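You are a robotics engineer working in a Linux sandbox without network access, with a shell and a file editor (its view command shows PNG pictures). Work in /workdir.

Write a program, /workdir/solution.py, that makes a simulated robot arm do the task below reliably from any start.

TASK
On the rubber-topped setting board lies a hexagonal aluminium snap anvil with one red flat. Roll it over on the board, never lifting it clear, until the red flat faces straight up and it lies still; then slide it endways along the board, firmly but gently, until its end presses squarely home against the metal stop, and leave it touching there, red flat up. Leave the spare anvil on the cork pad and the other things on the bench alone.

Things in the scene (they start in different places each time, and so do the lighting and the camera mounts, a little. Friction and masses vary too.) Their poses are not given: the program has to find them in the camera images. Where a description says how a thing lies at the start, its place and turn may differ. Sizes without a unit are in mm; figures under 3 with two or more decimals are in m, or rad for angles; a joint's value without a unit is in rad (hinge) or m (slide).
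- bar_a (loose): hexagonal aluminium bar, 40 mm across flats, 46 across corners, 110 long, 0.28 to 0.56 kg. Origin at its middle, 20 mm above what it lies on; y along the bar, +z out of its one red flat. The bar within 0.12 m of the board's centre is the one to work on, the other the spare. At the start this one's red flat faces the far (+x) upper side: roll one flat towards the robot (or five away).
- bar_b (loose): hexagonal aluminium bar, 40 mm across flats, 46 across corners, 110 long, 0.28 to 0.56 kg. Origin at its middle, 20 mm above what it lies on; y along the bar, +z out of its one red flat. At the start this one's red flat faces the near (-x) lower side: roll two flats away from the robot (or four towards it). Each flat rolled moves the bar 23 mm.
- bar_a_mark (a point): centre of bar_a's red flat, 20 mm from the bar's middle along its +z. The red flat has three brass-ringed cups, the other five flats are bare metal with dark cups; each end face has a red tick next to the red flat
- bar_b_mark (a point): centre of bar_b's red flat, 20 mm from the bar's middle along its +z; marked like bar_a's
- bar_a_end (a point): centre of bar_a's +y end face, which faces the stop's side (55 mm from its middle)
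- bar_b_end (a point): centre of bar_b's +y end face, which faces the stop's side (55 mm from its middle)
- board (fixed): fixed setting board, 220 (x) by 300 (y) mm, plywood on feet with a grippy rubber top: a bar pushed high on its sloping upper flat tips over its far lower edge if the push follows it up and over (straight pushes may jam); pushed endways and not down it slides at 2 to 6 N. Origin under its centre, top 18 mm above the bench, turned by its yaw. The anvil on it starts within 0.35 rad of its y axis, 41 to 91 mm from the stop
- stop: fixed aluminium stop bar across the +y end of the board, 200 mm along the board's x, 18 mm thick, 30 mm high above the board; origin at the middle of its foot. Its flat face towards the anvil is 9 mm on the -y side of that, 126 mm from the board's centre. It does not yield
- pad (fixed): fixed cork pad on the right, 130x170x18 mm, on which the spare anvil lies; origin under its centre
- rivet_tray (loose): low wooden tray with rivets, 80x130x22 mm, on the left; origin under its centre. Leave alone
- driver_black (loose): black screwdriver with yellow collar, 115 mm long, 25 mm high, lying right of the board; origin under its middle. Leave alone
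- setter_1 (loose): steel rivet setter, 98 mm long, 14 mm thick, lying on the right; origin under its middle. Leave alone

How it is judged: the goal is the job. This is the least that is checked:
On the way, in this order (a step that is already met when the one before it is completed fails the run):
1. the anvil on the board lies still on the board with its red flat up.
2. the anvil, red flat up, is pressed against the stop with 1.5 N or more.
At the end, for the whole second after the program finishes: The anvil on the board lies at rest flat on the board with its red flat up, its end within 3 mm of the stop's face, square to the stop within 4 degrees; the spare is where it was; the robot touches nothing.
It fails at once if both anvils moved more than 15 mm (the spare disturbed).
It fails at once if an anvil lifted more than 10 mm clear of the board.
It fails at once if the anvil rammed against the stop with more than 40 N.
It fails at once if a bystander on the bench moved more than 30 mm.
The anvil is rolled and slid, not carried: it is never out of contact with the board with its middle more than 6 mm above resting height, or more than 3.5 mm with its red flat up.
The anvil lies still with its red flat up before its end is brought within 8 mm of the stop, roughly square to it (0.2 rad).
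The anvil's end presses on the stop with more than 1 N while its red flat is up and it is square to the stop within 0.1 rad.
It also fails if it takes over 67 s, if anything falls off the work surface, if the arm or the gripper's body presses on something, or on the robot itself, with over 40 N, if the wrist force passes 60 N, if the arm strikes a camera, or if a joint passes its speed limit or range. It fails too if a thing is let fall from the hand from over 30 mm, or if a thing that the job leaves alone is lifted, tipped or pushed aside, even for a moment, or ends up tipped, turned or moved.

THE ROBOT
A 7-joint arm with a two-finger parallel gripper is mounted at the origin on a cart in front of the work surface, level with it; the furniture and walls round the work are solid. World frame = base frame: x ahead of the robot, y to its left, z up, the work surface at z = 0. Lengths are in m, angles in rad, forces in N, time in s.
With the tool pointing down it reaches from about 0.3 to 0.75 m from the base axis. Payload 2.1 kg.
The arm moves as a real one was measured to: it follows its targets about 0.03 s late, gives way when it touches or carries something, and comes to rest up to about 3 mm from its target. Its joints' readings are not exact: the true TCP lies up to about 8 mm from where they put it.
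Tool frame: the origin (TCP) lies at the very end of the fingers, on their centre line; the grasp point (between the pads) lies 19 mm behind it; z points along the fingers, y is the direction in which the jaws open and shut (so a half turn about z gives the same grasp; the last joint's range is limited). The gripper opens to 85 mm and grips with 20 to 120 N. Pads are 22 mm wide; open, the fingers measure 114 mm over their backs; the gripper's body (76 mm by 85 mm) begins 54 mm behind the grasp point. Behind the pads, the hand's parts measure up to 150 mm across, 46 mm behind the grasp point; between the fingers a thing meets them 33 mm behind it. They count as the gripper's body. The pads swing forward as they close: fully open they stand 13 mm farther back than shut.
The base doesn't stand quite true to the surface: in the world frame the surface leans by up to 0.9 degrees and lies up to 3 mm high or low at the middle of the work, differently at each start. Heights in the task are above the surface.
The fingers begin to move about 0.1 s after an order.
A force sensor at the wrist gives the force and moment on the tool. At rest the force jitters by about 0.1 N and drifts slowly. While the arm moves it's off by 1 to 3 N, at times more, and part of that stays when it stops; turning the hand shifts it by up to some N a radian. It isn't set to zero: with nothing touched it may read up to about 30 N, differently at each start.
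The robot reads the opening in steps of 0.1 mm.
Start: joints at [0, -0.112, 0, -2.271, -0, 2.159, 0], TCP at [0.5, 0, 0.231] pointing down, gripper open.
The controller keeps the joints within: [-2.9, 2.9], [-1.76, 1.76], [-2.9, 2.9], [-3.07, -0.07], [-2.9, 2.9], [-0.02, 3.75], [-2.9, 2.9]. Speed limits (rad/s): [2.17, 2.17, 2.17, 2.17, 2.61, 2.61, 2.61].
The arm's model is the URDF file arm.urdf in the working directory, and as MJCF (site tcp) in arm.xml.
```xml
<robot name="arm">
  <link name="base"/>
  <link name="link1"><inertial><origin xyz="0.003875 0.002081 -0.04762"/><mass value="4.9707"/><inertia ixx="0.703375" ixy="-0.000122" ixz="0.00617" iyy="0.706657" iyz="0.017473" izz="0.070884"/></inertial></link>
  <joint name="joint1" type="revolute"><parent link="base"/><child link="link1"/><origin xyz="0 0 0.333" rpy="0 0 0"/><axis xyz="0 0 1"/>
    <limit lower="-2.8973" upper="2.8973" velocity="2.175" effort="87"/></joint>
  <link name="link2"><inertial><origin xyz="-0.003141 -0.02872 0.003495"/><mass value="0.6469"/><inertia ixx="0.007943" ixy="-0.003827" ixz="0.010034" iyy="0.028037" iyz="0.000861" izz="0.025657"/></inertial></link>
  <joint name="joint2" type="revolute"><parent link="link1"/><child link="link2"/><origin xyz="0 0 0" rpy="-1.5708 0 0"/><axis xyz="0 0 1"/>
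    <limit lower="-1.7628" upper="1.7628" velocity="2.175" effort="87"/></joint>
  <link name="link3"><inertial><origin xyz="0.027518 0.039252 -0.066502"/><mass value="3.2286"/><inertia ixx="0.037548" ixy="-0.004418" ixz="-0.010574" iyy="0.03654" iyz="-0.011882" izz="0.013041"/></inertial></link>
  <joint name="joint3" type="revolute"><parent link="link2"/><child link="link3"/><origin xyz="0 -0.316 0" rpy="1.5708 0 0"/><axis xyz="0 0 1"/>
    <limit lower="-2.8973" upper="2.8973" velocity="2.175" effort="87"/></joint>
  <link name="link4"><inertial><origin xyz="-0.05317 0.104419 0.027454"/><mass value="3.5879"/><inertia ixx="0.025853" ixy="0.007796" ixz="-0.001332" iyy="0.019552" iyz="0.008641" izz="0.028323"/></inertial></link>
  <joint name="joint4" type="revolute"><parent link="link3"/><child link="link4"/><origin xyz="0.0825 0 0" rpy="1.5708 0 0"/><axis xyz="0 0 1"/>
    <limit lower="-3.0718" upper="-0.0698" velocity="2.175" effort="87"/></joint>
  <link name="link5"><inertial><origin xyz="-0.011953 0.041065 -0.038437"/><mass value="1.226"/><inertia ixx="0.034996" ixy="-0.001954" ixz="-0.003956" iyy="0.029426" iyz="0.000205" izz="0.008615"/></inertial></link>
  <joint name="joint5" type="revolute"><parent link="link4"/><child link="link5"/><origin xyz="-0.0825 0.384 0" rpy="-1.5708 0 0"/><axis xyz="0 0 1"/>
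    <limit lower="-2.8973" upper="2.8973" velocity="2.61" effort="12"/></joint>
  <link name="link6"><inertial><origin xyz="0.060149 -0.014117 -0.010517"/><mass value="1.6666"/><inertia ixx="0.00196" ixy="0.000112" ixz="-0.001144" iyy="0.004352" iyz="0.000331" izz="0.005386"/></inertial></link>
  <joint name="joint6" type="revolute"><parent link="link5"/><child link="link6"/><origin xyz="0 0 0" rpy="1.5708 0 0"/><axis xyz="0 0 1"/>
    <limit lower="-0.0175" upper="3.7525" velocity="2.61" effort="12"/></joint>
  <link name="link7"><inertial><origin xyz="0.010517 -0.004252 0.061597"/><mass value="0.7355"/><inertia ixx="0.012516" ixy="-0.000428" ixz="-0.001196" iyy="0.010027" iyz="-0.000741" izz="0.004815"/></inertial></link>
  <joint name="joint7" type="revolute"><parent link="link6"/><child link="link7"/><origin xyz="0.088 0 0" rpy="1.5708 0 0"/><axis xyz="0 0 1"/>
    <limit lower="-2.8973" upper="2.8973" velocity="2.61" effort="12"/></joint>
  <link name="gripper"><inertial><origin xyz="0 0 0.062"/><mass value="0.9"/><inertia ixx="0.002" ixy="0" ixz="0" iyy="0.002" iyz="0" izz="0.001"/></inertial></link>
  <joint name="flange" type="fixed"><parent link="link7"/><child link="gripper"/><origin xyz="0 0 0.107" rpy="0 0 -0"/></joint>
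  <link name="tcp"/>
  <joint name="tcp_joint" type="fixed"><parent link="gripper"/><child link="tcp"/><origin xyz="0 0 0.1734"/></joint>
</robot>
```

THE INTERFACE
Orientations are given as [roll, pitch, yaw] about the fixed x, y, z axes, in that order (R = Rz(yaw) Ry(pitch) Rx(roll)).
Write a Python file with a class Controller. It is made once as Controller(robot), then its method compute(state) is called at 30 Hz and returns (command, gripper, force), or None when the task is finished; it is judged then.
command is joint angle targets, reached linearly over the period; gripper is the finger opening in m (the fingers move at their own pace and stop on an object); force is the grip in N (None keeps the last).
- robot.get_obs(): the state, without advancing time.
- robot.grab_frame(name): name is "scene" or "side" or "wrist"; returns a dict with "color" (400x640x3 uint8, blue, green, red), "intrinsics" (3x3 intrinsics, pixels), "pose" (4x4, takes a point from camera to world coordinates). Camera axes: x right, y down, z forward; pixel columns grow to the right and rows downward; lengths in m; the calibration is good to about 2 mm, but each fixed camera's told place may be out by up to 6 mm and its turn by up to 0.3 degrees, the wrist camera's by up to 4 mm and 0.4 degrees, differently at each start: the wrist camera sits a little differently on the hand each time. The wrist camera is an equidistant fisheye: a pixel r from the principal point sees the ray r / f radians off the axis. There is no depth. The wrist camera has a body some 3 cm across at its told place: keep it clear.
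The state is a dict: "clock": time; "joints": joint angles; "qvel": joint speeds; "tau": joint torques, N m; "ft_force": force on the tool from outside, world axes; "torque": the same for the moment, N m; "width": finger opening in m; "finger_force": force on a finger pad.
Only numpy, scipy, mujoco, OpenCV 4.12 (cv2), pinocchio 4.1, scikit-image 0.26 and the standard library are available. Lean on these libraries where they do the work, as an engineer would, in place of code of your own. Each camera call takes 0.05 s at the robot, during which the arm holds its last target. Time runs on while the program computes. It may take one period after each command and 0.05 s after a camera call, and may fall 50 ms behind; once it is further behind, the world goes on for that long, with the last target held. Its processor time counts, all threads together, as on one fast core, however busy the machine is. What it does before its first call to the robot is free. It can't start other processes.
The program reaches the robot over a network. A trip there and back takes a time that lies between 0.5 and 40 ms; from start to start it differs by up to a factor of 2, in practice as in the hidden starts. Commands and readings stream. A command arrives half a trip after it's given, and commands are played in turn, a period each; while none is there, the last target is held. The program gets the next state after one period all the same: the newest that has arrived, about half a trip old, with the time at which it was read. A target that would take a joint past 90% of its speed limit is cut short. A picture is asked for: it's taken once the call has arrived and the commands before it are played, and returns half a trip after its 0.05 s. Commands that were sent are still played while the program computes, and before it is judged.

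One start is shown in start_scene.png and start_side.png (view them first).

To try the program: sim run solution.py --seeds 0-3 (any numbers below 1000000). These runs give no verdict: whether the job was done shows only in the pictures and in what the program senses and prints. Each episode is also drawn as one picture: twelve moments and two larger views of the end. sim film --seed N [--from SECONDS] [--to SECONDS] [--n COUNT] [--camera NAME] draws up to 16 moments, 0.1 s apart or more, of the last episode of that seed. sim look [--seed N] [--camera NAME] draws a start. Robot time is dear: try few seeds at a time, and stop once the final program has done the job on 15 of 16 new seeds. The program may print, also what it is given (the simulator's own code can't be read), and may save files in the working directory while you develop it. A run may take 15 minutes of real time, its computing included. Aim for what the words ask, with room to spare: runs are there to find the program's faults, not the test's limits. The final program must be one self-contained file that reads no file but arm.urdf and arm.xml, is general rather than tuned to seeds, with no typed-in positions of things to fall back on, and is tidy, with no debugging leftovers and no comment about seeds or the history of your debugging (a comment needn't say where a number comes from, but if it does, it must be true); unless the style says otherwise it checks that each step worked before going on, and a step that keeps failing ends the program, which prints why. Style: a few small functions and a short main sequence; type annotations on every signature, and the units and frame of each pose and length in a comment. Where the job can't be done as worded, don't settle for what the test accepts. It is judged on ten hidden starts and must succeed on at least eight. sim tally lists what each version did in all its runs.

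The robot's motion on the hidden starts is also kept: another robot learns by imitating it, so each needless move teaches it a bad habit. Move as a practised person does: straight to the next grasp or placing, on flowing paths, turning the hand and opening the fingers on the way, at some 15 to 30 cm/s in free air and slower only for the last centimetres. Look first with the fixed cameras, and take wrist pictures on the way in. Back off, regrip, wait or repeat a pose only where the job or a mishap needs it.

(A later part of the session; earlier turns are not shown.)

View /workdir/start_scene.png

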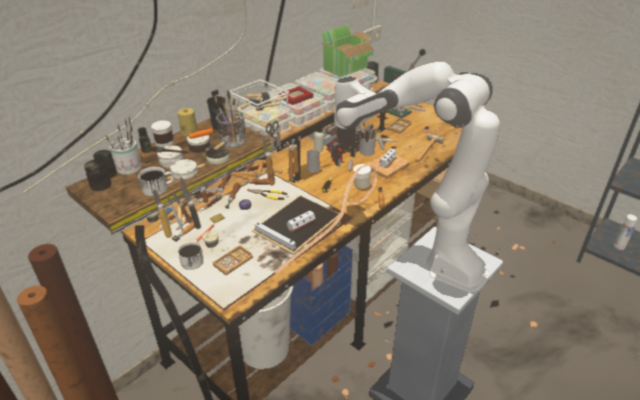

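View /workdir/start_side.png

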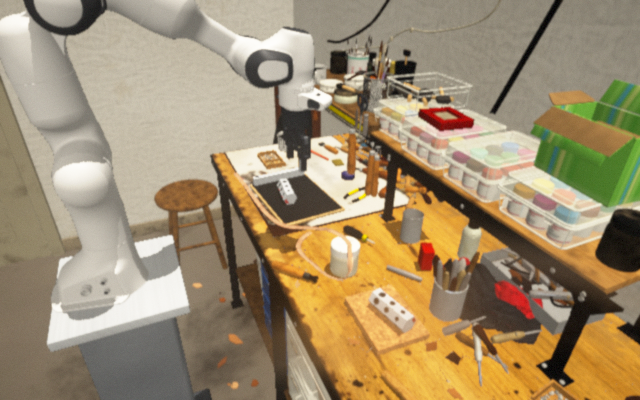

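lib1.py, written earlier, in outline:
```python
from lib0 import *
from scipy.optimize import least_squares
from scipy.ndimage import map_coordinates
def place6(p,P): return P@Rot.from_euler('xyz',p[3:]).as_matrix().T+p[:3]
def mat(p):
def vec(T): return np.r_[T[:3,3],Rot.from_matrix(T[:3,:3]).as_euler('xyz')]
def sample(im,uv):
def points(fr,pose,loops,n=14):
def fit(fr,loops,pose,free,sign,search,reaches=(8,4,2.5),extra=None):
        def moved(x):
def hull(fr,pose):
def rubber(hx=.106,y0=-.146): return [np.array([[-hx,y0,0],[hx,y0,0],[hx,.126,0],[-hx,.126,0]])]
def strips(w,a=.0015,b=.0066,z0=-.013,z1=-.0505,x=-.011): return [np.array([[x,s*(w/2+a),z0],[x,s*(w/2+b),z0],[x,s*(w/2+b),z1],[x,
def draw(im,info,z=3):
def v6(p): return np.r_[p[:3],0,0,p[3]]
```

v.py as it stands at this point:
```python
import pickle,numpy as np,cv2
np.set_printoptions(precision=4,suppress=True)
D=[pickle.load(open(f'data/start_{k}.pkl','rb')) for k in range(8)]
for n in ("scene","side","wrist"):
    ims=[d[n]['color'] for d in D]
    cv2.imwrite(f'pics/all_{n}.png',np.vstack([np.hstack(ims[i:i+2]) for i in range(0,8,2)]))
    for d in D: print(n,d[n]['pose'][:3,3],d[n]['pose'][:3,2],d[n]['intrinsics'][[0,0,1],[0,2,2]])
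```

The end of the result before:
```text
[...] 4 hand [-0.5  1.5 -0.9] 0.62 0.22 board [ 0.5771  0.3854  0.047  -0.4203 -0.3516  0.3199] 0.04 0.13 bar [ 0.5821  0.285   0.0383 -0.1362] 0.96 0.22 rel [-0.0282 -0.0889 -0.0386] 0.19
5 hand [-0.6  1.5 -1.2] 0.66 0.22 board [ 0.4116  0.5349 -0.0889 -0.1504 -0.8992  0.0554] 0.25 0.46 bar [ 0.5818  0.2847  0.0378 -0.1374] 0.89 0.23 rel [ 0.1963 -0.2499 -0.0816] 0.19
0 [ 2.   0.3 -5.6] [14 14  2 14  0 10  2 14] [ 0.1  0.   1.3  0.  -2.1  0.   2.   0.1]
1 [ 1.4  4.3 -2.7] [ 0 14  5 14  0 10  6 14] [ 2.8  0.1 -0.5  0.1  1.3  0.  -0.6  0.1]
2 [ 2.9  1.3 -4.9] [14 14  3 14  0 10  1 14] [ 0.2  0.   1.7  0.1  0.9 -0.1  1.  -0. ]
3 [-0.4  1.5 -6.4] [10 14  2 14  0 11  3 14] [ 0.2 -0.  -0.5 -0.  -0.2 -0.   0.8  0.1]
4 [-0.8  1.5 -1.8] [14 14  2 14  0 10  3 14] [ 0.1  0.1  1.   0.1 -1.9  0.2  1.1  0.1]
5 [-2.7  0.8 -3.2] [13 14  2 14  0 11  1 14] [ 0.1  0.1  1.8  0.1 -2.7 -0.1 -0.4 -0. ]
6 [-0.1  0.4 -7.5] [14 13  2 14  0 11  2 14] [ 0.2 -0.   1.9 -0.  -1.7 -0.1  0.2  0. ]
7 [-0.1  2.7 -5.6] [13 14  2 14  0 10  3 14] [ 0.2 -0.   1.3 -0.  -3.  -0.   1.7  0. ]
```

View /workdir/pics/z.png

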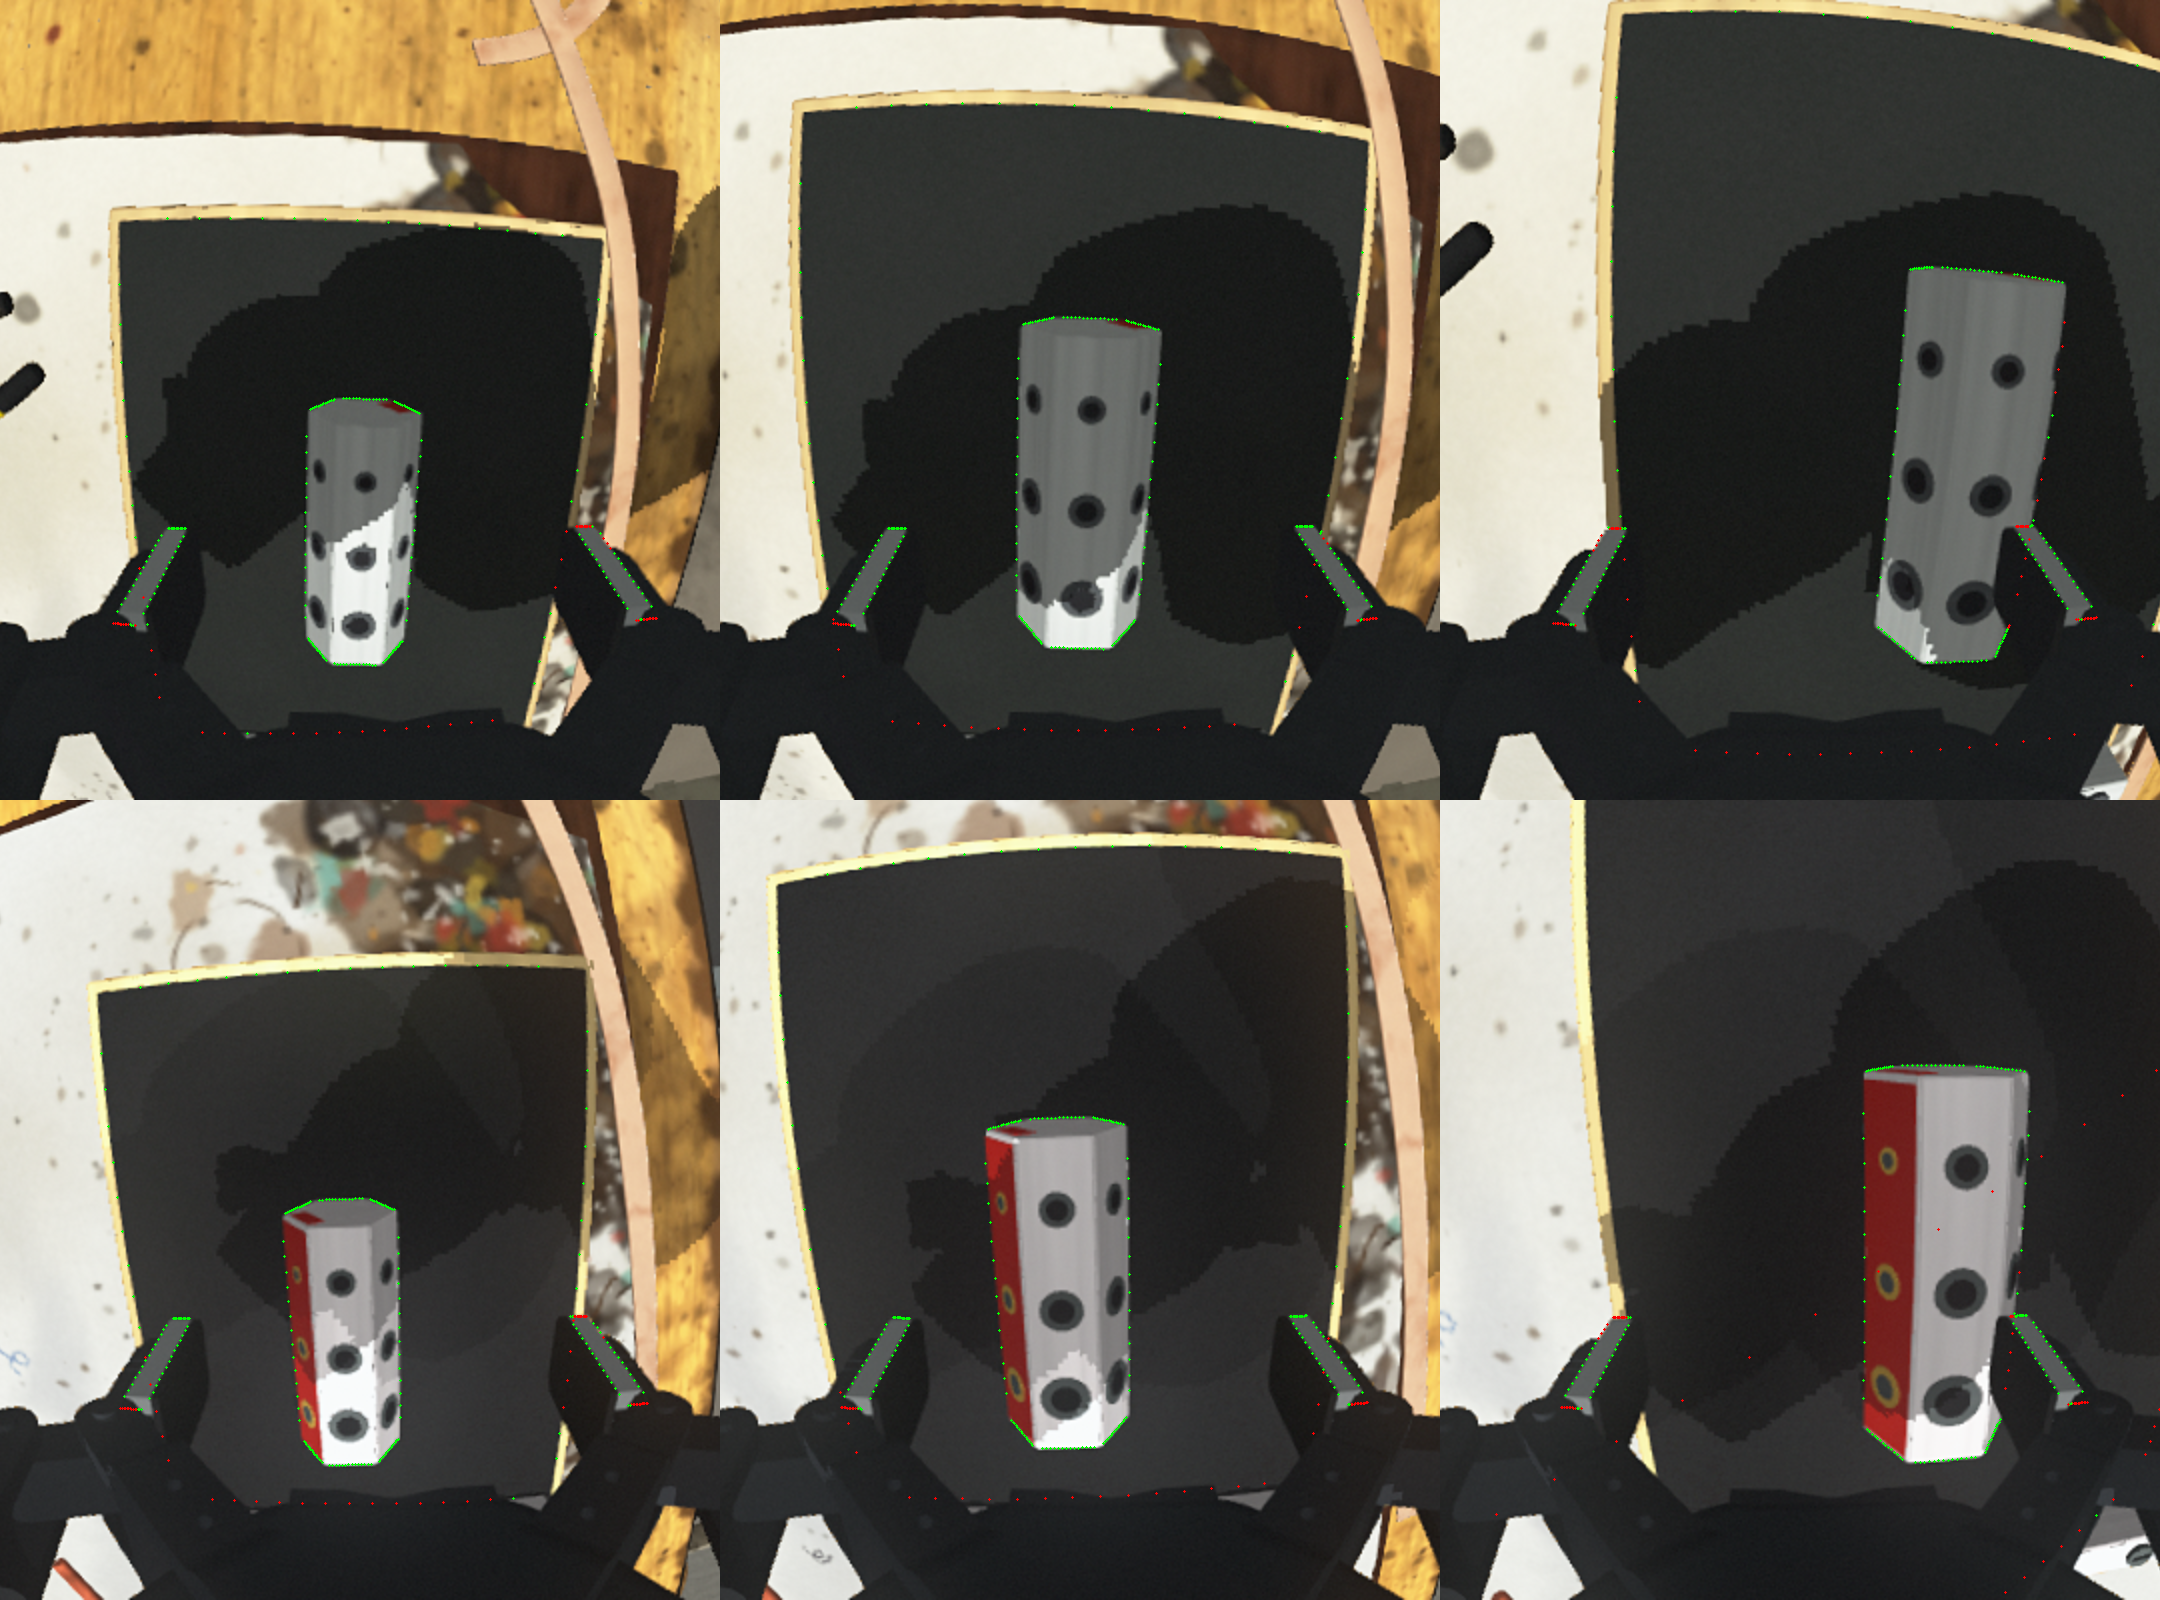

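```bash
cd /workdir; cat > rollsim.py <<'E'
import mujoco,numpy as np,itertools
from scipy.interpolate import PchipInterpolator
from multiprocessing import Pool
S=.02/np.cos(np.pi/6);ang=np.pi/6+np.arange(6)*np.pi/3
V=' '.join(f'{S*np.sin(a)} {y} {S*np.cos(a)}' for y in(-.055,.055) for a in ang)
def model(m,mub,muf):
    return mujoco.MjModel.from_xml_string(f'''<mujoco><option timestep=".001" cone="elliptic" impratio="10" integrator="implicitfast"/><default><geom solref=".004 1" solimp=".95 .99 .001"/></default><asset><mesh name="h" vertex="{V}"/></asset><worldbody>
<geom type="box" size=".2 .2 .01" pos="0 0 -.01" friction="{mub}" priority="1"/>
<body pos="0 0 .02"><freejoint/><geom type="mesh" mesh="h" mass="{m}"/></body>
<body gravcomp="1"><joint name="x" type="slide" axis="1 0 0" frictionloss="1.5" damping="80"/><joint name="z" type="slide" axis="0 0 1" frictionloss="1.5" damping="80"/><geom type="box" size=".004 .011 .019" pos="-.004 0 .019" mass="4" friction="{muf}" priority="2"/></body>
</worldbody><actuator><position joint="x" kp="2000"/><position joint="z" kp="1900"/></actuator></mujoco>''')
def path(h,press,end):
    c=np.array([-S-(.04-h)*np.tan(np.pi/6),h]);r=np.hypot(*c)-press;a0=np.arctan2(*c)
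    c0=np.array([-np.sqrt(r*r-h*h),h]);a1=np.arctan2(*c0)
    pts=[c-[.006,0]]+[r*np.array([np.sin(a),np.cos(a)]) for a in np.linspace(a1,a0+np.radians(end),7)]
    pts.append(pts[-1]+[-.002,.012]);return np.array(pts)+[S/2,0]
def run(a):
    P,m,mub,muf,ex,ez=a
    M=model(m,mub,muf);d=mujoco.MjData(M);P=P+[ex,ez]
    t=np.r_[0,np.cumsum(np.linalg.norm(np.diff(P,axis=0),axis=1))/.045]
    f=PchipInterpolator(np.r_[-1,t,t[-1]+1],np.vstack([P[0],P,P[-1]]));d.qpos[7:]=P[0];F=0
    for p in f(np.minimum(np.arange(0,t[-1]+.5,.01),t[-1])):
        d.ctrl[:]=p;mujoco.mj_step(M,d,10);F=max(F,np.linalg.norm(d.actuator_force-80*d.qvel[6:]))
    return np.degrees(2*np.arctan2(d.qpos[5],d.qpos[3])),d.qpos[0],F
if __name__=='__main__':
  E=np.arange(-4,4.1,2)*1e-3;ph=list(itertools.product((.28,.56),(.7,1.1),(.4,.8,1.3)))
  with Pool(4) as pool:
    for h,press,end in[(.034,.001,55),(.034,.002,55),(.032,.001,55),(.032,.002,55),(.032,0,55),(.032,.001,45)]:
        R=np.array(pool.map(run,[(path(h,press,end),*p,ex,ez) for ez in E[::-1] for ex in E for p in ph])).reshape(5,5,-1,3)
        ok=abs(R[...,0]-60)<3
        print(h,press,end,'rows ez +4..-4, cols ex -4..4: ok | maxF | max slip mm')
        for i in range(5):print(ok[i].sum(1),np.round(R[i,:,:,2].max(1)),np.round(np.where(ok[i],abs(R[i,:,:,1]-S),0).max(1)*1e3))
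E
python rollsim.py
cat > t4.py <<'E'
from lib1 import *
K=Kin()
for a_,b_ in((.003,.008),(.0028,.0079)):
  for k,touch in((0,45.05),(1,49.85)):
    log,frs=pickle.load(open(f'data/probe_{k}.pkl','rb'))
    _,b,_,a=coarse(frs[:2]);b=v6(b)+[0,.01,0,0,0,0];a=v6(a)
    for f in frs[3:]:
        T=K.fk(f['st']['joints']);h0=vec(T)
        h,ih=fit(f,strips(.085,a_,b_),h0,[0,1,2],1,14)
        aa,ia=fit(f,hull(f,a),a,[0,1,2,5],1,30);aa,ia=fit(f,hull(f,aa),aa,[0,1,2,5],1,2,(3,2.5))
        bb,ib=fit(f,rubber(.104,-.144),b,[0,1,2,5],-1,24,(12,8,4,2.5))
        off=h[:3]-h0[:3]
        print(k,np.round(T[:3,:3].T@off*1e3,1),ih['good'].mean().round(2),'z err',round((aa[2]-off[2]+.02-.013)*1e3-touch,1),'board',bb[[0,1,2,5]],ib['good'].mean().round(2),round((aa[2]-bb[2])*1e3,1))
E
python t4.py
```

```text
0.034 0.001 55 rows ez +4..-4, cols ex -4..4: ok | maxF | max slip mm
[ 0  0 12 12 12] [4. 4. 4. 4. 5.] [0. 0. 0. 0. 0.]
[12 12 12 12 12] [5. 4. 4. 5. 6.] [0. 0. 0. 0. 0.]
[12 12 12 12 12] [6. 8. 8. 6. 8.] [0. 0. 0. 0. 0.]
[12 12 12 12 10] [ 7. 10. 10. 11. 11.] [0. 0. 0. 0. 0.]
[12 12 12 12 12] [ 9.  8.  8. 10. 12.] [0. 1. 2. 3. 4.]
0.034 0.002 55 rows ez +4..-4, cols ex -4..4: ok | maxF | max slip mm
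[ 4 12 12 12 12] [5. 4. 4. 5. 6.] [0. 0. 0. 0. 0.]
[12 12 12 12 12] [5. 5. 5. 6. 8.] [0. 0. 0. 0. 0.]
[12 12 12 12  8] [ 7.  8.  9. 10. 10.] [0. 0. 0. 0. 0.]
[12 12 12 12 12] [ 8.  7.  8. 10. 11.] [0. 0. 1. 0. 0.]
[12 12 12 12 12] [11. 11. 11. 12. 14.] [1. 2. 3. 5. 5.]
0.032 0.001 55 rows ez +4..-4, cols ex -4..4: ok | maxF | max slip mm
[ 0 10 12 12 12] [4. 4. 4. 4. 5.] [0. 0. 0. 0. 0.]
[12 12 12 12 12] [5. 4. 4. 5. 7.] [0. 0. 0. 0. 0.]
[12 12 12 12 12] [ 6.  5.  7.  9. 10.] [0. 0. 0. 1. 0.]
[12 12 12 12 12] [ 8.  7.  7.  8. 11.] [0. 1. 1. 2. 4.]
[12 12 12 12 12] [ 9.  9.  9. 10. 13.] [1. 2. 4. 6. 8.]
0.032 0.002 55 rows ez +4..-4, cols ex -4..4: ok | maxF | max slip mm
[12 12 12 12 12] [5. 4. 4. 5. 7.] [0. 0. 0. 0. 0.]
[12 12 12 12 12] [5. 5. 5. 6. 8.] [0. 0. 0. 0. 0.]
[12 12 12 12 12] [ 6.  6.  8.  9. 10.] [0. 0. 0. 1. 0.]
[12 12 12 12 12] [ 8.  8.  8. 10. 12.] [0. 1. 2. 4. 5.]
[12 12 12 12 12] [11. 11. 12. 12. 14.] [ 1.  3.  5.  7. 10.]
0.032 0 55 rows ez +4..-4, cols ex -4..4: ok | maxF | max slip mm
[ 0  0 10 12 12] [4. 4. 4. 4. 4.] [0. 0. 0. 0. 0.]
[12 12 12 12 12] [5. 4. 4. 4. 5.] [0. 0. 0. 0. 0.]
[12 12 12 12 12] [5. 5. 4. 5. 7.] [0. 0. 0. 0. 0.]
[12 12 12 12 12] [ 7.  8.  9. 11. 11.] [0. 0. 1. 1. 2.]
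[12 12 12 12 12] [ 8.  7.  7.  9. 11.] [0. 1. 2. 4. 6.]
0.032 0.001 45 rows ez +4..-4, cols ex -4..4: ok | maxF | max slip mm
[ 0 10 12 12 12] [4. 4. 4. 4. 5.] [0. 0. 0. 0. 0.]
[12 12 12 12 12] [5. 4. 4. 5. 7.] [0. 0. 0. 0. 0.]
[12 12 12 12 12] [5. 5. 5. 6. 8.] [0. 0. 0. 1. 0.]
[12 12 12 12 12] [ 7.  5.  6.  8. 10.] [0. 1. 1. 2. 4.]
[12 12 12 12 12] [ 8.  8.  8. 10. 13.] [1. 1. 3. 5. 7.]
0 [ 1.9  1.3 -1.7] 0.64 z err 0.5 board [0.5793 0.2074 0.0195 0.0175] 0.61 20.7
0 [ 1.9  1.3 -1.7] 0.64 z err 0.4 board [0.5794 0.2073 0.0195 0.0171] 0.62 20.7
0 [ 1.9  1.3 -1.8] 0.76 z err -0.2 board [0.5792 0.2074 0.0187 0.0118] 0.57 20.9
0 [ 1.9  1.3 -1.2] 0.57 z err -0.0 board [0.5783 0.2069 0.017  0.0117] 0.55 22.3
0 [ 1.9  1.3 -1.8] 0.7 z err -0.7 board [0.578  0.2068 0.0166 0.0124] 0.43 22.5
1 [1.5 1.3 2.7] 0.69 z err 0.0 board [ 0.5803  0.2786  0.0193 -0.1284] 0.62 20.8
1 [1.5 1.4 2.7] 0.67 z err -0.0 board [ 0.5803  0.2786  0.0195 -0.1285] 0.62 20.7
1 [1.5 1.4 2.9] 0.79 z err -0.4 board [ 0.5798  0.2786  0.0191 -0.1297] 0.64 20.5
1 [1.5 1.3 3.1] 0.64 z err -0.6 board [ 0.5807  0.2901  0.0182 -0.128 ] 0.41 20.9
1 [1.5 1.3 2.7] 0.67 z err -1.1 board [ 0.5822  0.3039  0.018  -0.1285] 0.34 21.0
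0 [ 1.7  1.3 -2.1] 0.63 z err 0.1 board [0.5793 0.2074 0.0195 0.0175] 0.61 20.7
0 [ 1.7  1.3 -2.1] 0.63 z err 0.1 board [0.5794 0.2073 0.0195 0.0171] 0.62 20.7
0 [ 1.7  1.3 -2.2] 0.78 z err -0.6 board [0.5792 0.2074 0.0187 0.0118] 0.57 20.9
0 [ 1.7  1.3 -2. ] 0.57 z err -0.9 board [0.5783 0.2069 0.017  0.0117] 0.55 22.3
0 [ 1.7  1.3 -2.2] 0.71 z err -1.2 board [0.578  0.2068 0.0166 0.0124] 0.43 22.5
1 [1.2 1.3 2.3] 0.67 z err -0.4 board [ 0.5803  0.2786  0.0193 -0.1284] 0.62 20.8
1 [1.3 1.4 2.3] 0.66 z err -0.4 board [ 0.5803  0.2786  0.0195 -0.1285] 0.62 20.7
1 [1.3 1.4 2.5] 0.79 z err -0.8 board [ 0.5798  0.2786  0.0191 -0.1297] 0.64 20.5
1 [1.3 1.4 2.7] 0.64 z err -1.0 board [ 0.5807  0.2901  0.0182 -0.128 ] 0.41 20.9
1 [1.3 1.4 2.3] 0.66 z err -1.5 board [ 0.5822  0.3039  0.018  -0.1285] 0.34 21.0
```

```bash
cd /workdir; cat > solution.py <<'E'
"""Roll the anvil red flat up on its board, then slide it home against the stop.

One fingertip tips the anvil over a flat at a time. The fingers then take it by its
side edges, without lifting it, square it up and slide it until they feel the stop.

Units are m, rad, N and s. A pose is [x, y, z, yaw] in the world frame, z up:
  board  origin in the middle of its top, y towards the stop
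  anvil  origin in its middle, y along it towards the stop
  hand   origin at the TCP, fingers down, jaws moving along x, camera on the -y side
"""
from collections.abc import Generator, Iterator
from dataclasses import dataclass, replace
from typing import Any

import cv2
import mujoco
import numpy as np
from scipy.interpolate import PchipInterpolator
from scipy.optimize import least_squares
from scipy.spatial.transform import Rotation

Array = np.ndarray
Motion = Iterator[None]  # yields once per control period

PERIOD = 1 / 30  # s
TRIES = 3  # failures after which a step is given up

# Board, m, board frame.
BOARD_HEIGHT = 0.018  # above the bench
STOP_Y = 0.126  # the stop's face
RUBBER = np.array([[-0.104, -0.144, 0], [0.104, -0.144, 0],
                   [0.104, STOP_Y, 0], [-0.104, STOP_Y, 0]])  # corners of the dark area

# Anvil, m, anvil frame. Flat k faces k * 60 degrees from straight up towards +x.
APOTHEM = 0.020
SIDE = APOTHEM / np.cos(np.pi / 6)  # width of a flat, and from the axis to an edge
HALF_LENGTH = 0.055
TICK_RADIUS = 0.014  # from the axis to the red tick on an end face
FLATS = np.arange(-2, 4)
CORNERS = np.array([[SIDE * np.sin(a), y, SIDE * np.cos(a)]
                    for y in (-HALF_LENGTH, HALF_LENGTH) for a in (FLATS + 0.5) * np.pi / 3])

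# Open fingers, m.
OPEN = 0.085
TIP_SETBACK = 0.013  # the fingertips stand this far behind the TCP
STRIPS = [np.array([[-0.011, side * (OPEN / 2 + out), -TIP_SETBACK - back]
                    for out, back in ((0.003, 0), (0.008, 0), (0.008, 0.036), (0.003, 0.036))])
          for side in (-1, 1)]  # tool frame: each finger's grey side, seen by the wrist camera

# Handling.
PUSH_HEIGHT = 0.034  # m above the board, where the fingertip meets the sloping flat
PUSH_PRELOAD = 0.0015  # m the fingertip's arc is drawn in, which keeps it on the flat
GRIP_DEPTH = 0.015  # m of the TCP below the anvil's axis
GRIP_FORCE = 20.0  # N
PRESS_FORCE = 5.0  # N on the stop, over and above the sliding friction
FORCE_LIMIT = 25.0  # N on the hand, at which any move is broken off
FAST, NEAR, CONTACT, CREEP = 0.20, 0.10, 0.05, 0.015  # m/s, mean over a leg
TURN_RATE = 1.1  # rad/s, mean over a leg


class JobError(Exception):
    """The job cannot go on; the message says why."""


def place(pose: Array, points: Any) -> Array:
    """Points (..., 3) in the frame of `pose`, in the frame that `pose` is given in."""
    c, s = np.cos(pose[3]), np.sin(pose[3])
    return np.asarray(points) @ np.array([[c, s, 0], [-s, c, 0], [0, 0, 1]]) + pose[:3]


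def shifted(pose: Array, x: float = 0.0, y: float = 0.0, z: float = 0.0) -> Array:
    """`pose` moved along its own axes, in m."""
    return np.append(place(pose, [x, y, z]), pose[3])


def relative(frame: Array, pose: Array) -> Array:
    """World `pose` in the frame of the world pose `frame`."""
    return np.append(place(np.array([0, 0, 0, -frame[3]]), (pose - frame)[:3]), pose[3] - frame[3])


def stop_gap(board: Array, anvil: Array) -> float:
    """Distance in m from the middle of the anvil's end to the stop's face."""
    return STOP_Y - relative(board, shifted(anvil, y=HALF_LENGTH))[1]


# ---------------------------------------------------------------- seeing


@dataclass
class Picture:
    color: Array
    value: Array  # brightest channel, so that red counts as bright
    intrinsics: Array
    pose: Array  # 4x4, camera to world, m
    fisheye: bool

    def to_camera(self, points: Array) -> Array:
        """World points (..., 3) in the camera frame, m."""
        return (points - self.pose[:3, 3]) @ self.pose[:3, :3]

    def project(self, points: Array) -> Array:
        """Pixels (..., 2) of world points (..., 3)."""
        p = self.to_camera(points)
        radius = np.hypot(p[..., :1], p[..., 1:2]) + 1e-12
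        scale = np.arctan2(radius, p[..., 2:]) / radius if self.fisheye else 1 / p[..., 2:]
        return p[..., :2] * scale * np.diag(self.intrinsics)[:2] + self.intrinsics[:2, 2]


def take_picture(robot: Any, name: str) -> Picture:
    frame = robot.grab_frame(name)
    value = cv2.cvtColor(frame["color"], cv2.COLOR_BGR2HSV)[..., 2].astype(np.float32)
    return Picture(frame["color"], value, np.array(frame["intrinsics"]), np.array(frame["pose"]),
                   name == "wrist")


def sample(image: Array, pixels: Array) -> Array:
    """Image values at pixels (rows, columns, 2)."""
    return cv2.remap(image, pixels.astype(np.float32), None, cv2.INTER_LINEAR,
                     borderMode=cv2.BORDER_REPLICATE)


def match_rectangle(pictures: list[Picture], centre: Array, span: tuple[float, float],
                    size: tuple[float, float], bright: bool, step: float) -> tuple[Array, float]:
    """World pose and contrast of the best bright or dark level rectangle of `size` (m).

    It is sought within `span` (m) either way of the world pose `centre`, every `step` m.
    """
    x, y = np.mgrid[-span[0]:span[0]:step, -span[1]:span[1]:step]
    points = place(centre, np.dstack([x, y, np.zeros_like(x)]))
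    views = [sample(p.value, p.project(points)) for p in pictures]
    plan = np.log((np.min if bright else np.mean)(views, axis=0) + 20)
    rim = 0.012  # m of surroundings that the rectangle is compared with
    half = int((np.hypot(*size) / 2 + rim) / step) + 1
    x, y = np.mgrid[-half:half + 1, -half:half + 1] * step
    matches = []
    for turn in np.linspace(-0.5, 0.5, 21):
        c, s = np.cos(turn), np.sin(turn)
        out = np.maximum(abs(c * x + s * y) - size[0] / 2, abs(c * y - s * x) - size[1] / 2)
        inner, outer = (out < 0) & (out > -3 * rim), (out >= 0) & (out < rim)
        kernel = (inner / inner.sum() - outer / outer.sum()) * (1 if bright else -1)
        _, score, _, (column, row) = cv2.minMaxLoc(cv2.filter2D(plan, -1, kernel))
        matches.append((np.append(points[row, column], centre[3] + turn), score))
    return max(matches, key=lambda match: match[1])


def survey(pictures: list[Picture]) -> tuple[Array, Array]:
    """World poses of the board and the anvil on it, good to some 15 mm, from the fixed cameras."""
    reach = np.array([0.525, 0, BOARD_HEIGHT, 0])  # world pose of the middle of the arm's reach
    rubber, contrast = match_rectangle(pictures, reach, (0.27, 0.6), np.ptp(RUBBER, axis=0)[:2],
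                                       bright=False, step=0.007)
    if contrast < 0.25:
        raise JobError("the fixed cameras do not show the board")
    anvil, contrast = match_rectangle(pictures, shifted(rubber, z=APOTHEM), (0.075, 0.11),
                                      (2 * SIDE, 2 * HALF_LENGTH), bright=True, step=0.004)
    if contrast < 0.25:
        raise JobError("the fixed cameras show no anvil on the board")
    return shifted(rubber, y=-RUBBER[:, 1].mean()), anvil


def outline_points(picture: Picture, loop: Array, pose: Array) -> tuple[Array, Array]:
    """Points along a polygon (m, frame of `pose`) and their outward normals in the picture."""
    edges = np.roll(loop, -1, axis=0) - loop
    points = loop + np.linspace(0.1, 0.9, 14)[:, None, None] * edges
    here, ahead, corners = (picture.project(place(pose, p)).reshape(-1, 2)
                            for p in (points, points + 0.01 * edges, loop))
    winding = np.sign(cv2.contourArea(corners.astype(np.float32), oriented=True))
    normals = (ahead - here)[:, ::-1] * [winding, -winding]
    return points.reshape(-1, 3), normals / np.linalg.norm(normals, axis=1, keepdims=True)


def contrast_at(picture: Picture, pixels: Array, offsets: Array) -> Array:
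    """Log ratio of the brightness at `pixels - offsets` to that at `pixels + offsets`."""
    return np.log((sample(picture.value, pixels - offsets) + 15)
                  / (sample(picture.value, pixels + offsets) + 15))


def find_edges(picture: Picture, pixels: Array, normals: Array, reach: float) -> Array:
    """Distance in pixels along each normal to a bright-to-dark edge; NaN if none is in reach."""
    normals = normals[:, None]
    steps = np.arange(-reach, reach + 0.1, 0.25)
    contrast = contrast_at(picture, pixels[:, None] + steps[:, None] * normals, normals)
    best = np.argmax(np.minimum(contrast, 1) * np.exp(-0.5 * (steps / reach) ** 2), axis=1)
    around = steps[best, None] + np.linspace(-1.5, 1.5, 13)
    line = pixels[:, None] + around[..., None] * normals
    slope = sample(picture.value, line - normals / 2) - sample(picture.value, line + normals / 2)
    distance = np.average(around, axis=1, weights=np.maximum(slope, 1e-3) ** 2)
    return np.where(contrast[np.arange(len(best)), best] > 0.15, distance, np.nan)


def fit_outline(picture: Picture, loops: list[Array], pose: Array, free: list[int],
                bright: bool, search: int) -> tuple[Array, float]:
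    """Fit the `free` entries of `pose` so that polygons (m, its frame) lie on the picture's edges.

    The first guess may be `search` pixels out. Also gives the share of the outline that fits.
    """
    points, normals = map(np.vstack, zip(*(outline_points(picture, loop, pose) for loop in loops)))
    normals *= 1 if bright else -1
    pixels = picture.project(place(pose, points))
    shifts = np.mgrid[-search:search + 1:3, -search:search + 1:3].reshape(2, -1).T
    contrast = contrast_at(picture, pixels[:, None] + shifts, 2.5 * normals[:, None])
    shift = shifts[np.clip(contrast, -0.5, 0.5).sum(axis=0).argmax()]
    axes = np.eye(4)[free]
    for reach in (10, 5, 2.5):  # pixels
        misfit = find_edges(picture, pixels + shift, normals, reach) + normals @ shift
        seen = np.isfinite(misfit)
        if seen.mean() < 0.2:
            return pose, 0.0
        nudged = np.array([picture.project(place(pose + 1e-5 * axis, points)) for axis in axes])
        jacobian = np.einsum("anp,np->na", nudged - pixels, normals)[seen] / 1e-5
        start = np.linalg.lstsq(jacobian, normals[seen] @ shift, rcond=None)[0]
        fit = least_squares(lambda x: jacobian @ x - misfit[seen], start, lambda x: jacobian,
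                            loss="cauchy", f_scale=reach / 5, x_scale="jac", ftol=1e-3)
        pose = pose + fit.x @ axes
        pixels, shift = picture.project(place(pose, points)), np.zeros(2)
    return pose, np.sum(abs(fit.fun) < 1) / len(points)


def fit_anvil(picture: Picture, anvil: Array, free: list[int]) -> Array:
    """World pose of the anvil from its silhouette in a wrist picture, given a rough one."""
    for search in (48, 0):
        rays = picture.to_camera(place(anvil, CORNERS))
        hull = cv2.convexHull((rays[:, :2] / rays[:, 2:]).astype(np.float32), returnPoints=False)
        anvil, share = fit_outline(picture, [CORNERS[hull.ravel()]], anvil, free, True, search)
    if share < 0.45:
        raise JobError("the wrist camera does not show the anvil")
    return anvil


def fit_board(picture: Picture, board: Array) -> Array:
    """World pose of the board from the rubber's rim in a wrist picture, given a rough one."""
    board, share = fit_outline(picture, [RUBBER], board, [0, 1, 2, 3], False, 36)
    if share < 0.35:
        raise JobError("the wrist camera does not show the board's rim")
    return board


def red_flat(picture: Picture, anvil: Array) -> int:
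    """Which flat is red (0 is the top one): seen itself, or else by its tick on the near end."""
    normals = np.column_stack([np.sin(FLATS * np.pi / 3), 0 * FLATS, np.cos(FLATS * np.pi / 3)])
    along = np.linspace(-0.8, 0.8, 15)[:, None] * [0, HALF_LENGTH, 0]
    flats = APOTHEM * normals[:, None] + along
    ticks = (TICK_RADIUS * normals - [0, HALF_LENGTH, 0])[:, None]
    eye = relative(anvil, np.append(picture.pose[:3, 3], 0))[:3]
    facing = normals @ eye - APOTHEM > 0.15 * np.linalg.norm(eye)
    for points, usable in ((flats, facing), (ticks, ~facing)):
        color = sample(picture.color, picture.project(place(anvil, points))).astype(float)
        redness = np.median(1 - color[..., :2].max(axis=2) / (color[..., 2] + 1), axis=1) * usable
        if redness.max() > 0.3:
            return int(FLATS[redness.argmax()])
    raise JobError("neither the red flat nor its tick can be seen")


class WristCamera:
    """Takes wrist pictures whose pose is corrected by where the camera sees the fingers."""

    def __init__(self, robot: Any, tool: Array) -> None:
        """`tool` is the 4x4 world pose (m) of the tool, which must be at rest."""
        self.robot = robot
        self.mount = np.linalg.inv(tool) @ take_picture(robot, "wrist").pose  # camera to tool
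        self.error: Array | None = None  # of the told place, m, camera frame

    def look(self) -> Picture:
        """The first look needs the fingers open and the dark rubber behind their tips."""
        picture = take_picture(self.robot, "wrist")
        if self.error is None:
            in_tool = replace(picture, pose=self.mount)
            fingers, share = fit_outline(in_tool, STRIPS, np.zeros(4), [0, 1, 2], True, 15)
            if share < 0.4:
                raise JobError("the wrist camera does not show the fingertips")
            self.error = fingers[:3] @ self.mount[:3, :3]
        picture.pose[:3, 3] -= picture.pose[:3, :3] @ self.error
        return picture


# ---------------------------------------------------------------- moving


class Arm:
    """Keeps the joint and finger targets and moves them along smooth hand paths."""

    def __init__(self, state: dict[str, Any]) -> None:
        self.model = mujoco.MjModel.from_xml_path("arm.xml")
        self.data = mujoco.MjData(self.model)
        self.state = state
        self.joints = np.array(state["joints"])  # target, rad
        self.target = self.hand()  # world pose
        self.width = OPEN  # target, m
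        self.tare()

    def tool(self, joints: Array) -> Array:
        """4x4 world pose of the tool frame, m."""
        self.data.qpos[:] = joints
        mujoco.mj_kinematics(self.model, self.data)
        site, pose = self.data.site("tcp"), np.eye(4)
        pose[:3, :3], pose[:3, 3] = site.xmat.reshape(3, 3), site.xpos
        return pose

    def hand(self) -> Array:
        """World pose of the hand by the joints' readings."""
        tool = self.tool(self.state["joints"])
        return np.append(tool[:3, 3], np.arctan2(tool[1, 1], tool[0, 1]))

    def tare(self) -> None:
        self.force_zero = np.array(self.state["ft_force"])

    def force(self) -> Array:
        """Force on the hand since the last tare, N, world axes."""
        return self.state["ft_force"] - self.force_zero

    def aim(self, hand: Array) -> None:
        """Set the joint targets for a world pose of the hand near the last one."""
        goal = Rotation.from_euler("xyz", [np.pi, 0, hand[3] + np.pi / 2]).as_matrix()
        jacobian = np.zeros((6, 7))
        for _ in range(2):
            tool = self.tool(self.joints)
            mujoco.mj_comPos(self.model, self.data)
            mujoco.mj_jacSite(self.model, self.data, jacobian[:3], jacobian[3:],
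                              self.model.site("tcp").id)
            turn = Rotation.from_matrix(goal @ tool[:3, :3].T).as_rotvec()
            error = np.append(hand[:3] - tool[:3, 3], turn)
            self.joints = self.joints + np.linalg.lstsq(jacobian, error, rcond=None)[0]
        self.target = hand

    def glide(self, legs: list[tuple[Array, float]]) -> Motion:
        """Flow through legs of (world pose of the hand, m/s), unless the force limit is met."""
        poses = np.array([self.target] + [pose for pose, _ in legs])
        steps = np.diff(poses, axis=0)
        spans = np.maximum(np.linalg.norm(steps[:, :3], axis=1) / [speed for _, speed in legs],
                           np.maximum(abs(steps[:, 3]) / TURN_RATE, PERIOD))
        spans[[0, -1]] += 0.1  # s to speed up and to slow down
        times = np.append(0, np.cumsum(spans))
        # Repeating the end poses makes the spline start and finish at rest.
        path = PchipInterpolator(np.r_[-1, times, times[-1] + 1],
                                 np.vstack([poses[0], poses, poses[-1]]))
        limit = max(FORCE_LIMIT, np.linalg.norm(self.force()) + 5)
        for time in np.arange(PERIOD, times[-1] + PERIOD, PERIOD):
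            if np.linalg.norm(self.force()) > limit:
                print("Move broken off: the hand met too much force.")
                return
            self.aim(path(time))
            yield

    def hold(self, duration: float) -> Motion:
        for _ in range(round(duration / PERIOD)):
            yield


def go_to_board(arm: Arm, board: Array, anvil: Array) -> Motion:
    """Come in to where the wrist camera sees the rim, the anvil and the anvil's near end."""
    view = shifted(board, y=relative(board, anvil)[1] - 0.03, z=0.09)
    view[3] = anvil[3]
    yield from arm.glide([(view, FAST)])


def roll(arm: Arm, anvil: Array, way: int) -> Motion:
    """Tip the anvil over by one flat, along its +x (way = 1) or -x (way = -1)."""

    def fingertip_at(ahead: float, up: float) -> Array:
        """Hand pose with the trailing fingertip so far (m) from the edge that the anvil tips over."""
        return shifted(anvil, x=way * (SIDE / 2 + ahead + OPEN / 2), z=up - APOTHEM - TIP_SETBACK)

    touch = -SIDE - (2 * APOTHEM - PUSH_HEIGHT) * np.tan(np.pi / 6)
    radius = np.hypot(touch, PUSH_HEIGHT) - PUSH_PRELOAD
    angles = np.linspace(-np.arccos(PUSH_HEIGHT / radius),
                         np.arctan2(touch, PUSH_HEIGHT) + np.radians(55), 7)
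    arc = [fingertip_at(radius * np.sin(a), radius * np.cos(a)) for a in angles]
    arm.tare()
    yield from arm.glide([(fingertip_at(touch - 0.006, 2 * APOTHEM + 0.008), FAST),
                          (fingertip_at(touch - 0.006, PUSH_HEIGHT + 0.001), NEAR),
                          *((pose, CONTACT) for pose in arc),
                          (shifted(arc[-1], x=-way * 0.004, z=0.014), NEAR)])
    if arm.target[2] < arc[-1][2] + 0.01:
        yield from arm.glide([(shifted(arm.target, z=0.02), NEAR)])


def take_hold(arm: Arm, anvil: Array) -> Generator[None, None, bool]:
    """Straddle the anvil and close on its side edges; says whether it is held."""
    grip = shifted(anvil, z=-GRIP_DEPTH)
    aside = np.clip(relative(anvil, arm.target)[0], -0.008, 0.008)
    arm.tare()
    for _ in arm.glide([(shifted(grip, x=aside, z=0.024), FAST), (grip, NEAR)]):
        if arm.target[2] < grip[2] + 0.02:
            arm.width = 2 * SIDE + 0.014
        yield
    arm.width = 0.0
    for _ in arm.hold(1.5):
        yield
        if abs(arm.state["width"] - 2 * SIDE) < 0.003 and arm.state["finger_force"] > GRIP_FORCE / 2:
            return True
    return False


def slide_home(arm: Arm, board: Array, anvil: Array) -> Generator[None, None, bool]:
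    """Square the held anvil and slide it up to the stop; says whether it was pressed home."""
    home = shifted(board, x=relative(board, anvil)[0], y=STOP_Y - HALF_LENGTH)
    home[2] = arm.target[2] - 0.001  # m of bearing down, which keeps the anvil on the board
    forward = np.array([-np.sin(board[3]), np.cos(board[3]), 0])
    friction = 0.0
    for _ in arm.glide([(shifted(home, y=-0.008), CONTACT), (shifted(home, y=0.025), CREEP)]):
        yield
        push = -arm.force() @ forward
        if relative(home, arm.hand())[1] < -0.004:
            friction += 0.3 * (push - friction)
        elif push > friction + PRESS_FORCE:
            yield from arm.hold(0.3)
            return True
    return False


def let_go(arm: Arm) -> Motion:
    """Ease off, open the fingers and rise clear."""
    yield from arm.glide([(arm.hand(), CONTACT)])
    arm.width = OPEN
    for _ in arm.hold(1.0):
        yield
        if arm.state["width"] > 2 * SIDE + 0.006:
            break
    yield from arm.glide([(shifted(arm.target, z=0.08), FAST)])


# ---------------------------------------------------------------- the job


def turn_red_up(arm: Arm, camera: WristCamera, anvil: Array,
                red: int) -> Generator[None, None, Array]:
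    """Roll the shorter way round until flat `red` is on top; gives the anvil's new world pose."""
    misses = 0
    while red != 0:
        way, before = -int(np.sign(red)), red
        yield from roll(arm, anvil, way)
        picture = camera.look()
        anvil = fit_anvil(picture, shifted(anvil, x=way * SIDE), [0, 1, 3])
        red = red_flat(picture, anvil)
        misses += abs(red) >= abs(before)
        if misses == TRIES:
            raise JobError("the anvil will not roll over")
    return anvil


def do_job(robot: Any, arm: Arm) -> Motion:
    board, anvil = survey([take_picture(robot, name) for name in ("scene", "side")])
    camera = WristCamera(robot, arm.tool(arm.state["joints"]))
    yield from go_to_board(arm, board, anvil)
    picture = camera.look()
    board, anvil = fit_board(picture, board), fit_anvil(picture, anvil, [0, 1, 2, 3])
    for _ in range(TRIES):
        anvil = yield from turn_red_up(arm, camera, anvil, red_flat(picture, anvil))
        held = yield from take_hold(arm, anvil)
        pressed = held and (yield from slide_home(arm, board, anvil))
        yield from let_go(arm)
        picture = camera.look()
        anvil = fit_anvil(picture, np.r_[arm.target[:2], anvil[2], arm.target[3]], [0, 1, 3])
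        gap, skew = stop_gap(board, anvil), relative(board, anvil)[3]
        red_up = red_flat(picture, anvil) == 0
        print(f"Held: {held}, pressed home: {pressed}, red up: {red_up}, "
              f"gap {1000 * gap:.1f} mm, {np.degrees(skew):.1f} degrees off square.")
        if pressed and red_up and gap < 0.0025 and abs(skew) < np.radians(2.5):
            return
    raise JobError("the anvil will not sit home against the stop")


class Controller:
    def __init__(self, robot: Any) -> None:
        cv2.setNumThreads(1)
        self.arm = Arm(robot.get_obs())
        self.job = do_job(robot, self.arm)

    def compute(self, state: dict[str, Any]) -> tuple[Array, float, float] | None:
        self.arm.state = state
        try:
            next(self.job)
        except StopIteration:
            return None
        except JobError as error:
            print(f"Giving up: {error}.")
            return None
        return self.arm.joints, self.arm.width, GRIP_FORCE
E
cat > wrap.py <<'E'

import pickle, glob, time as _t
_P=[];_L=[];_F=[]
_tp=take_picture
def take_picture(robot,name):
    p=_tp(robot,name);_P.append(dict(name=name,color=p.color,intrinsics=p.intrinsics,pose=p.pose.copy(),n=len(_L)));return p
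_fo=fit_outline
def fit_outline(*a):
    r=_fo(*a);_F.append((len(_L),len(a[1]),a[4],a[5],r[0],r[1]));return r
_C=Controller
class Controller(_C):
    def compute(s,st):
        r=super().compute(st);g=s.job;tags=[]
        while g is not None and g.gi_frame is not None: tags.append(g.gi_code.co_name);g=g.gi_yieldfrom
        _L.append(dict(st,cmd=s.arm.target.copy(),hand=s.arm.hand(),f=s.arm.force(),w=s.arm.width,tag=[t for t in tags if t not in('glide','hold')][-1:]))
        if r is None:
            k=len(glob.glob('data/run_*.pkl'));pickle.dump((_L,_P,_F),open(f'data/run_{k}.pkl','wb'));print('saved',k)
            print(' '.join(f'{f[5]:.2f}' for f in _F))
        return r
E
cat > t5.py <<'E'
import pickle,time,numpy as np,solution as S,cv2
cv2.setNumThreads(1)
np.set_printoptions(precision=4,suppress=True,linewidth=160)
class R:
    def __init__(s,d):s.d=d
    def grab_frame(s,n):return s.d[n]
for k in range(8):
    d=pickle.load(open(f'data/start_{k}.pkl','rb'));r=R(d);t=time.process_time()
    b,a=S.survey([S.take_picture(r,n) for n in('scene','side')]);t=time.process_time()-t
    p=S.take_picture(r,'wrist');b2=S.fit_board(p,b);a2=S.fit_anvil(p,a,[0,1,2,3])
    print(b,a,round(t,2),b2-b,a2-a,S.relative(b2,a2),S.red_flat(p,a2))
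for k in(0,1):
    log,frs=pickle.load(open(f'data/probe_{k}.pkl','rb'));r=R(dict(scene=frs[0],side=frs[1],wrist=frs[2]))
    b,a=S.survey([S.take_picture(r,n) for n in('scene','side')]);arm=S.Arm(log[0]);c=S.WristCamera(r,arm.tool(log[0]['joints']))
    for f in frs[5:]:
        r.d['wrist']=f;t=time.process_time();p=c.look();a2=S.fit_anvil(p,a,[0,1,2,3])
        if f is frs[5]:b2=S.fit_board(p,b)
        print(c.error,b2,a2,S.red_flat(p,a2),round(time.process_time()-t,3))
E
python t5.py
```

```text
[ 0.5643  0.2279  0.018  -0.15  ] [ 0.5633  0.2412  0.038  -0.05  ] 0.39 [ 0.0188 -0.0034  0.0141  0.0066] [0.0145 0.0152 0.008  0.0232] [-0.0097  0.0308  0.0139  0.1166] -2
[0.5897 0.2489 0.018  0.15  ] [ 0.5862  0.2251  0.038  -0.05  ] 0.37 [ 0.007  -0.0005  0.0085 -0.0174] [0.0053 0.0063 0.004  0.196 ] [-0.0074 -0.0162  0.0155  0.0134] 1
[ 0.5853  0.2349  0.018  -0.15  ] [ 0.5628  0.2393  0.038  -0.05  ] 0.31 [ 0.0095 -0.0147  0.0139  0.0209] [ 0.0126  0.0005  0.0062 -0.0238] [-0.0219  0.017   0.0123  0.0553] -2
[0.5696 0.193  0.018  0.05  ] [0.5701 0.202  0.038  0.    ] 0.31 [-0.0136  0.009   0.0072 -0.0049] [ 0.0071 -0.0114  0.0022  0.0174] [ 0.0208 -0.0123  0.015  -0.0276] -2
[ 0.5713  0.2769  0.018  -0.15  ] [ 0.5749  0.2936  0.038  -0.1   ] 0.33 [ 0.0079 -0.0046  0.0085  0.0249] [ 0.0116 -0.0092  0.0022 -0.0352] [ 0.0056  0.0129  0.0137 -0.01  ] 1
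[ 0.5989  0.235   0.018  -0.1   ] [ 0.5674  0.2713  0.038  -0.05  ] 0.3 [0.0037 0.0043 0.0134 0.0298] [0.0068 0.0047 0.005  0.0133] [-0.0309  0.0347  0.0116  0.0335] -2
[0.584 0.228 0.018 0.   ] [ 0.581  0.193  0.038 -0.1  ] 0.36 [ 0.0027  0.0177  0.0129 -0.0401] [0.0012 0.0091 0.0089 0.1163] [-0.0027 -0.0438  0.016   0.0564] -2
[ 0.5639  0.214   0.018  -0.1   ] [ 0.5646  0.2109  0.038  -0.15  ] 0.37 [ 0.0126 -0.0149  0.0155  0.0209] [ 0.014  -0.0062  0.0094 -0.0274] [ 0.0016  0.0058  0.014  -0.0984] 1
[-0.0013  0.0024 -0.0011] [0.578  0.2054 0.017  0.0118] [0.5737 0.1908 0.0378 0.0202] -2 0.081
[-0.0013  0.0024 -0.0011] [0.578  0.2054 0.017  0.0118] [0.5725 0.1903 0.0374 0.0213] -2 0.048
[-0.0013  0.0024 -0.0011] [0.578  0.2054 0.017  0.0118] [0.5721 0.19   0.0373 0.0207] -2 0.05
[-0.0014  0.0006  0.0032] [ 0.5782  0.2773  0.022  -0.1297] [ 0.583   0.2837  0.0425 -0.1355] 1 0.055
[-0.0014  0.0006  0.0032] [ 0.5782  0.2773  0.022  -0.1297] [ 0.5819  0.2829  0.042  -0.1362] 1 0.043
[-0.0014  0.0006  0.0032] [ 0.5782  0.2773  0.022  -0.1297] [ 0.5816  0.2826  0.0419 -0.1374] 1 0.031
```

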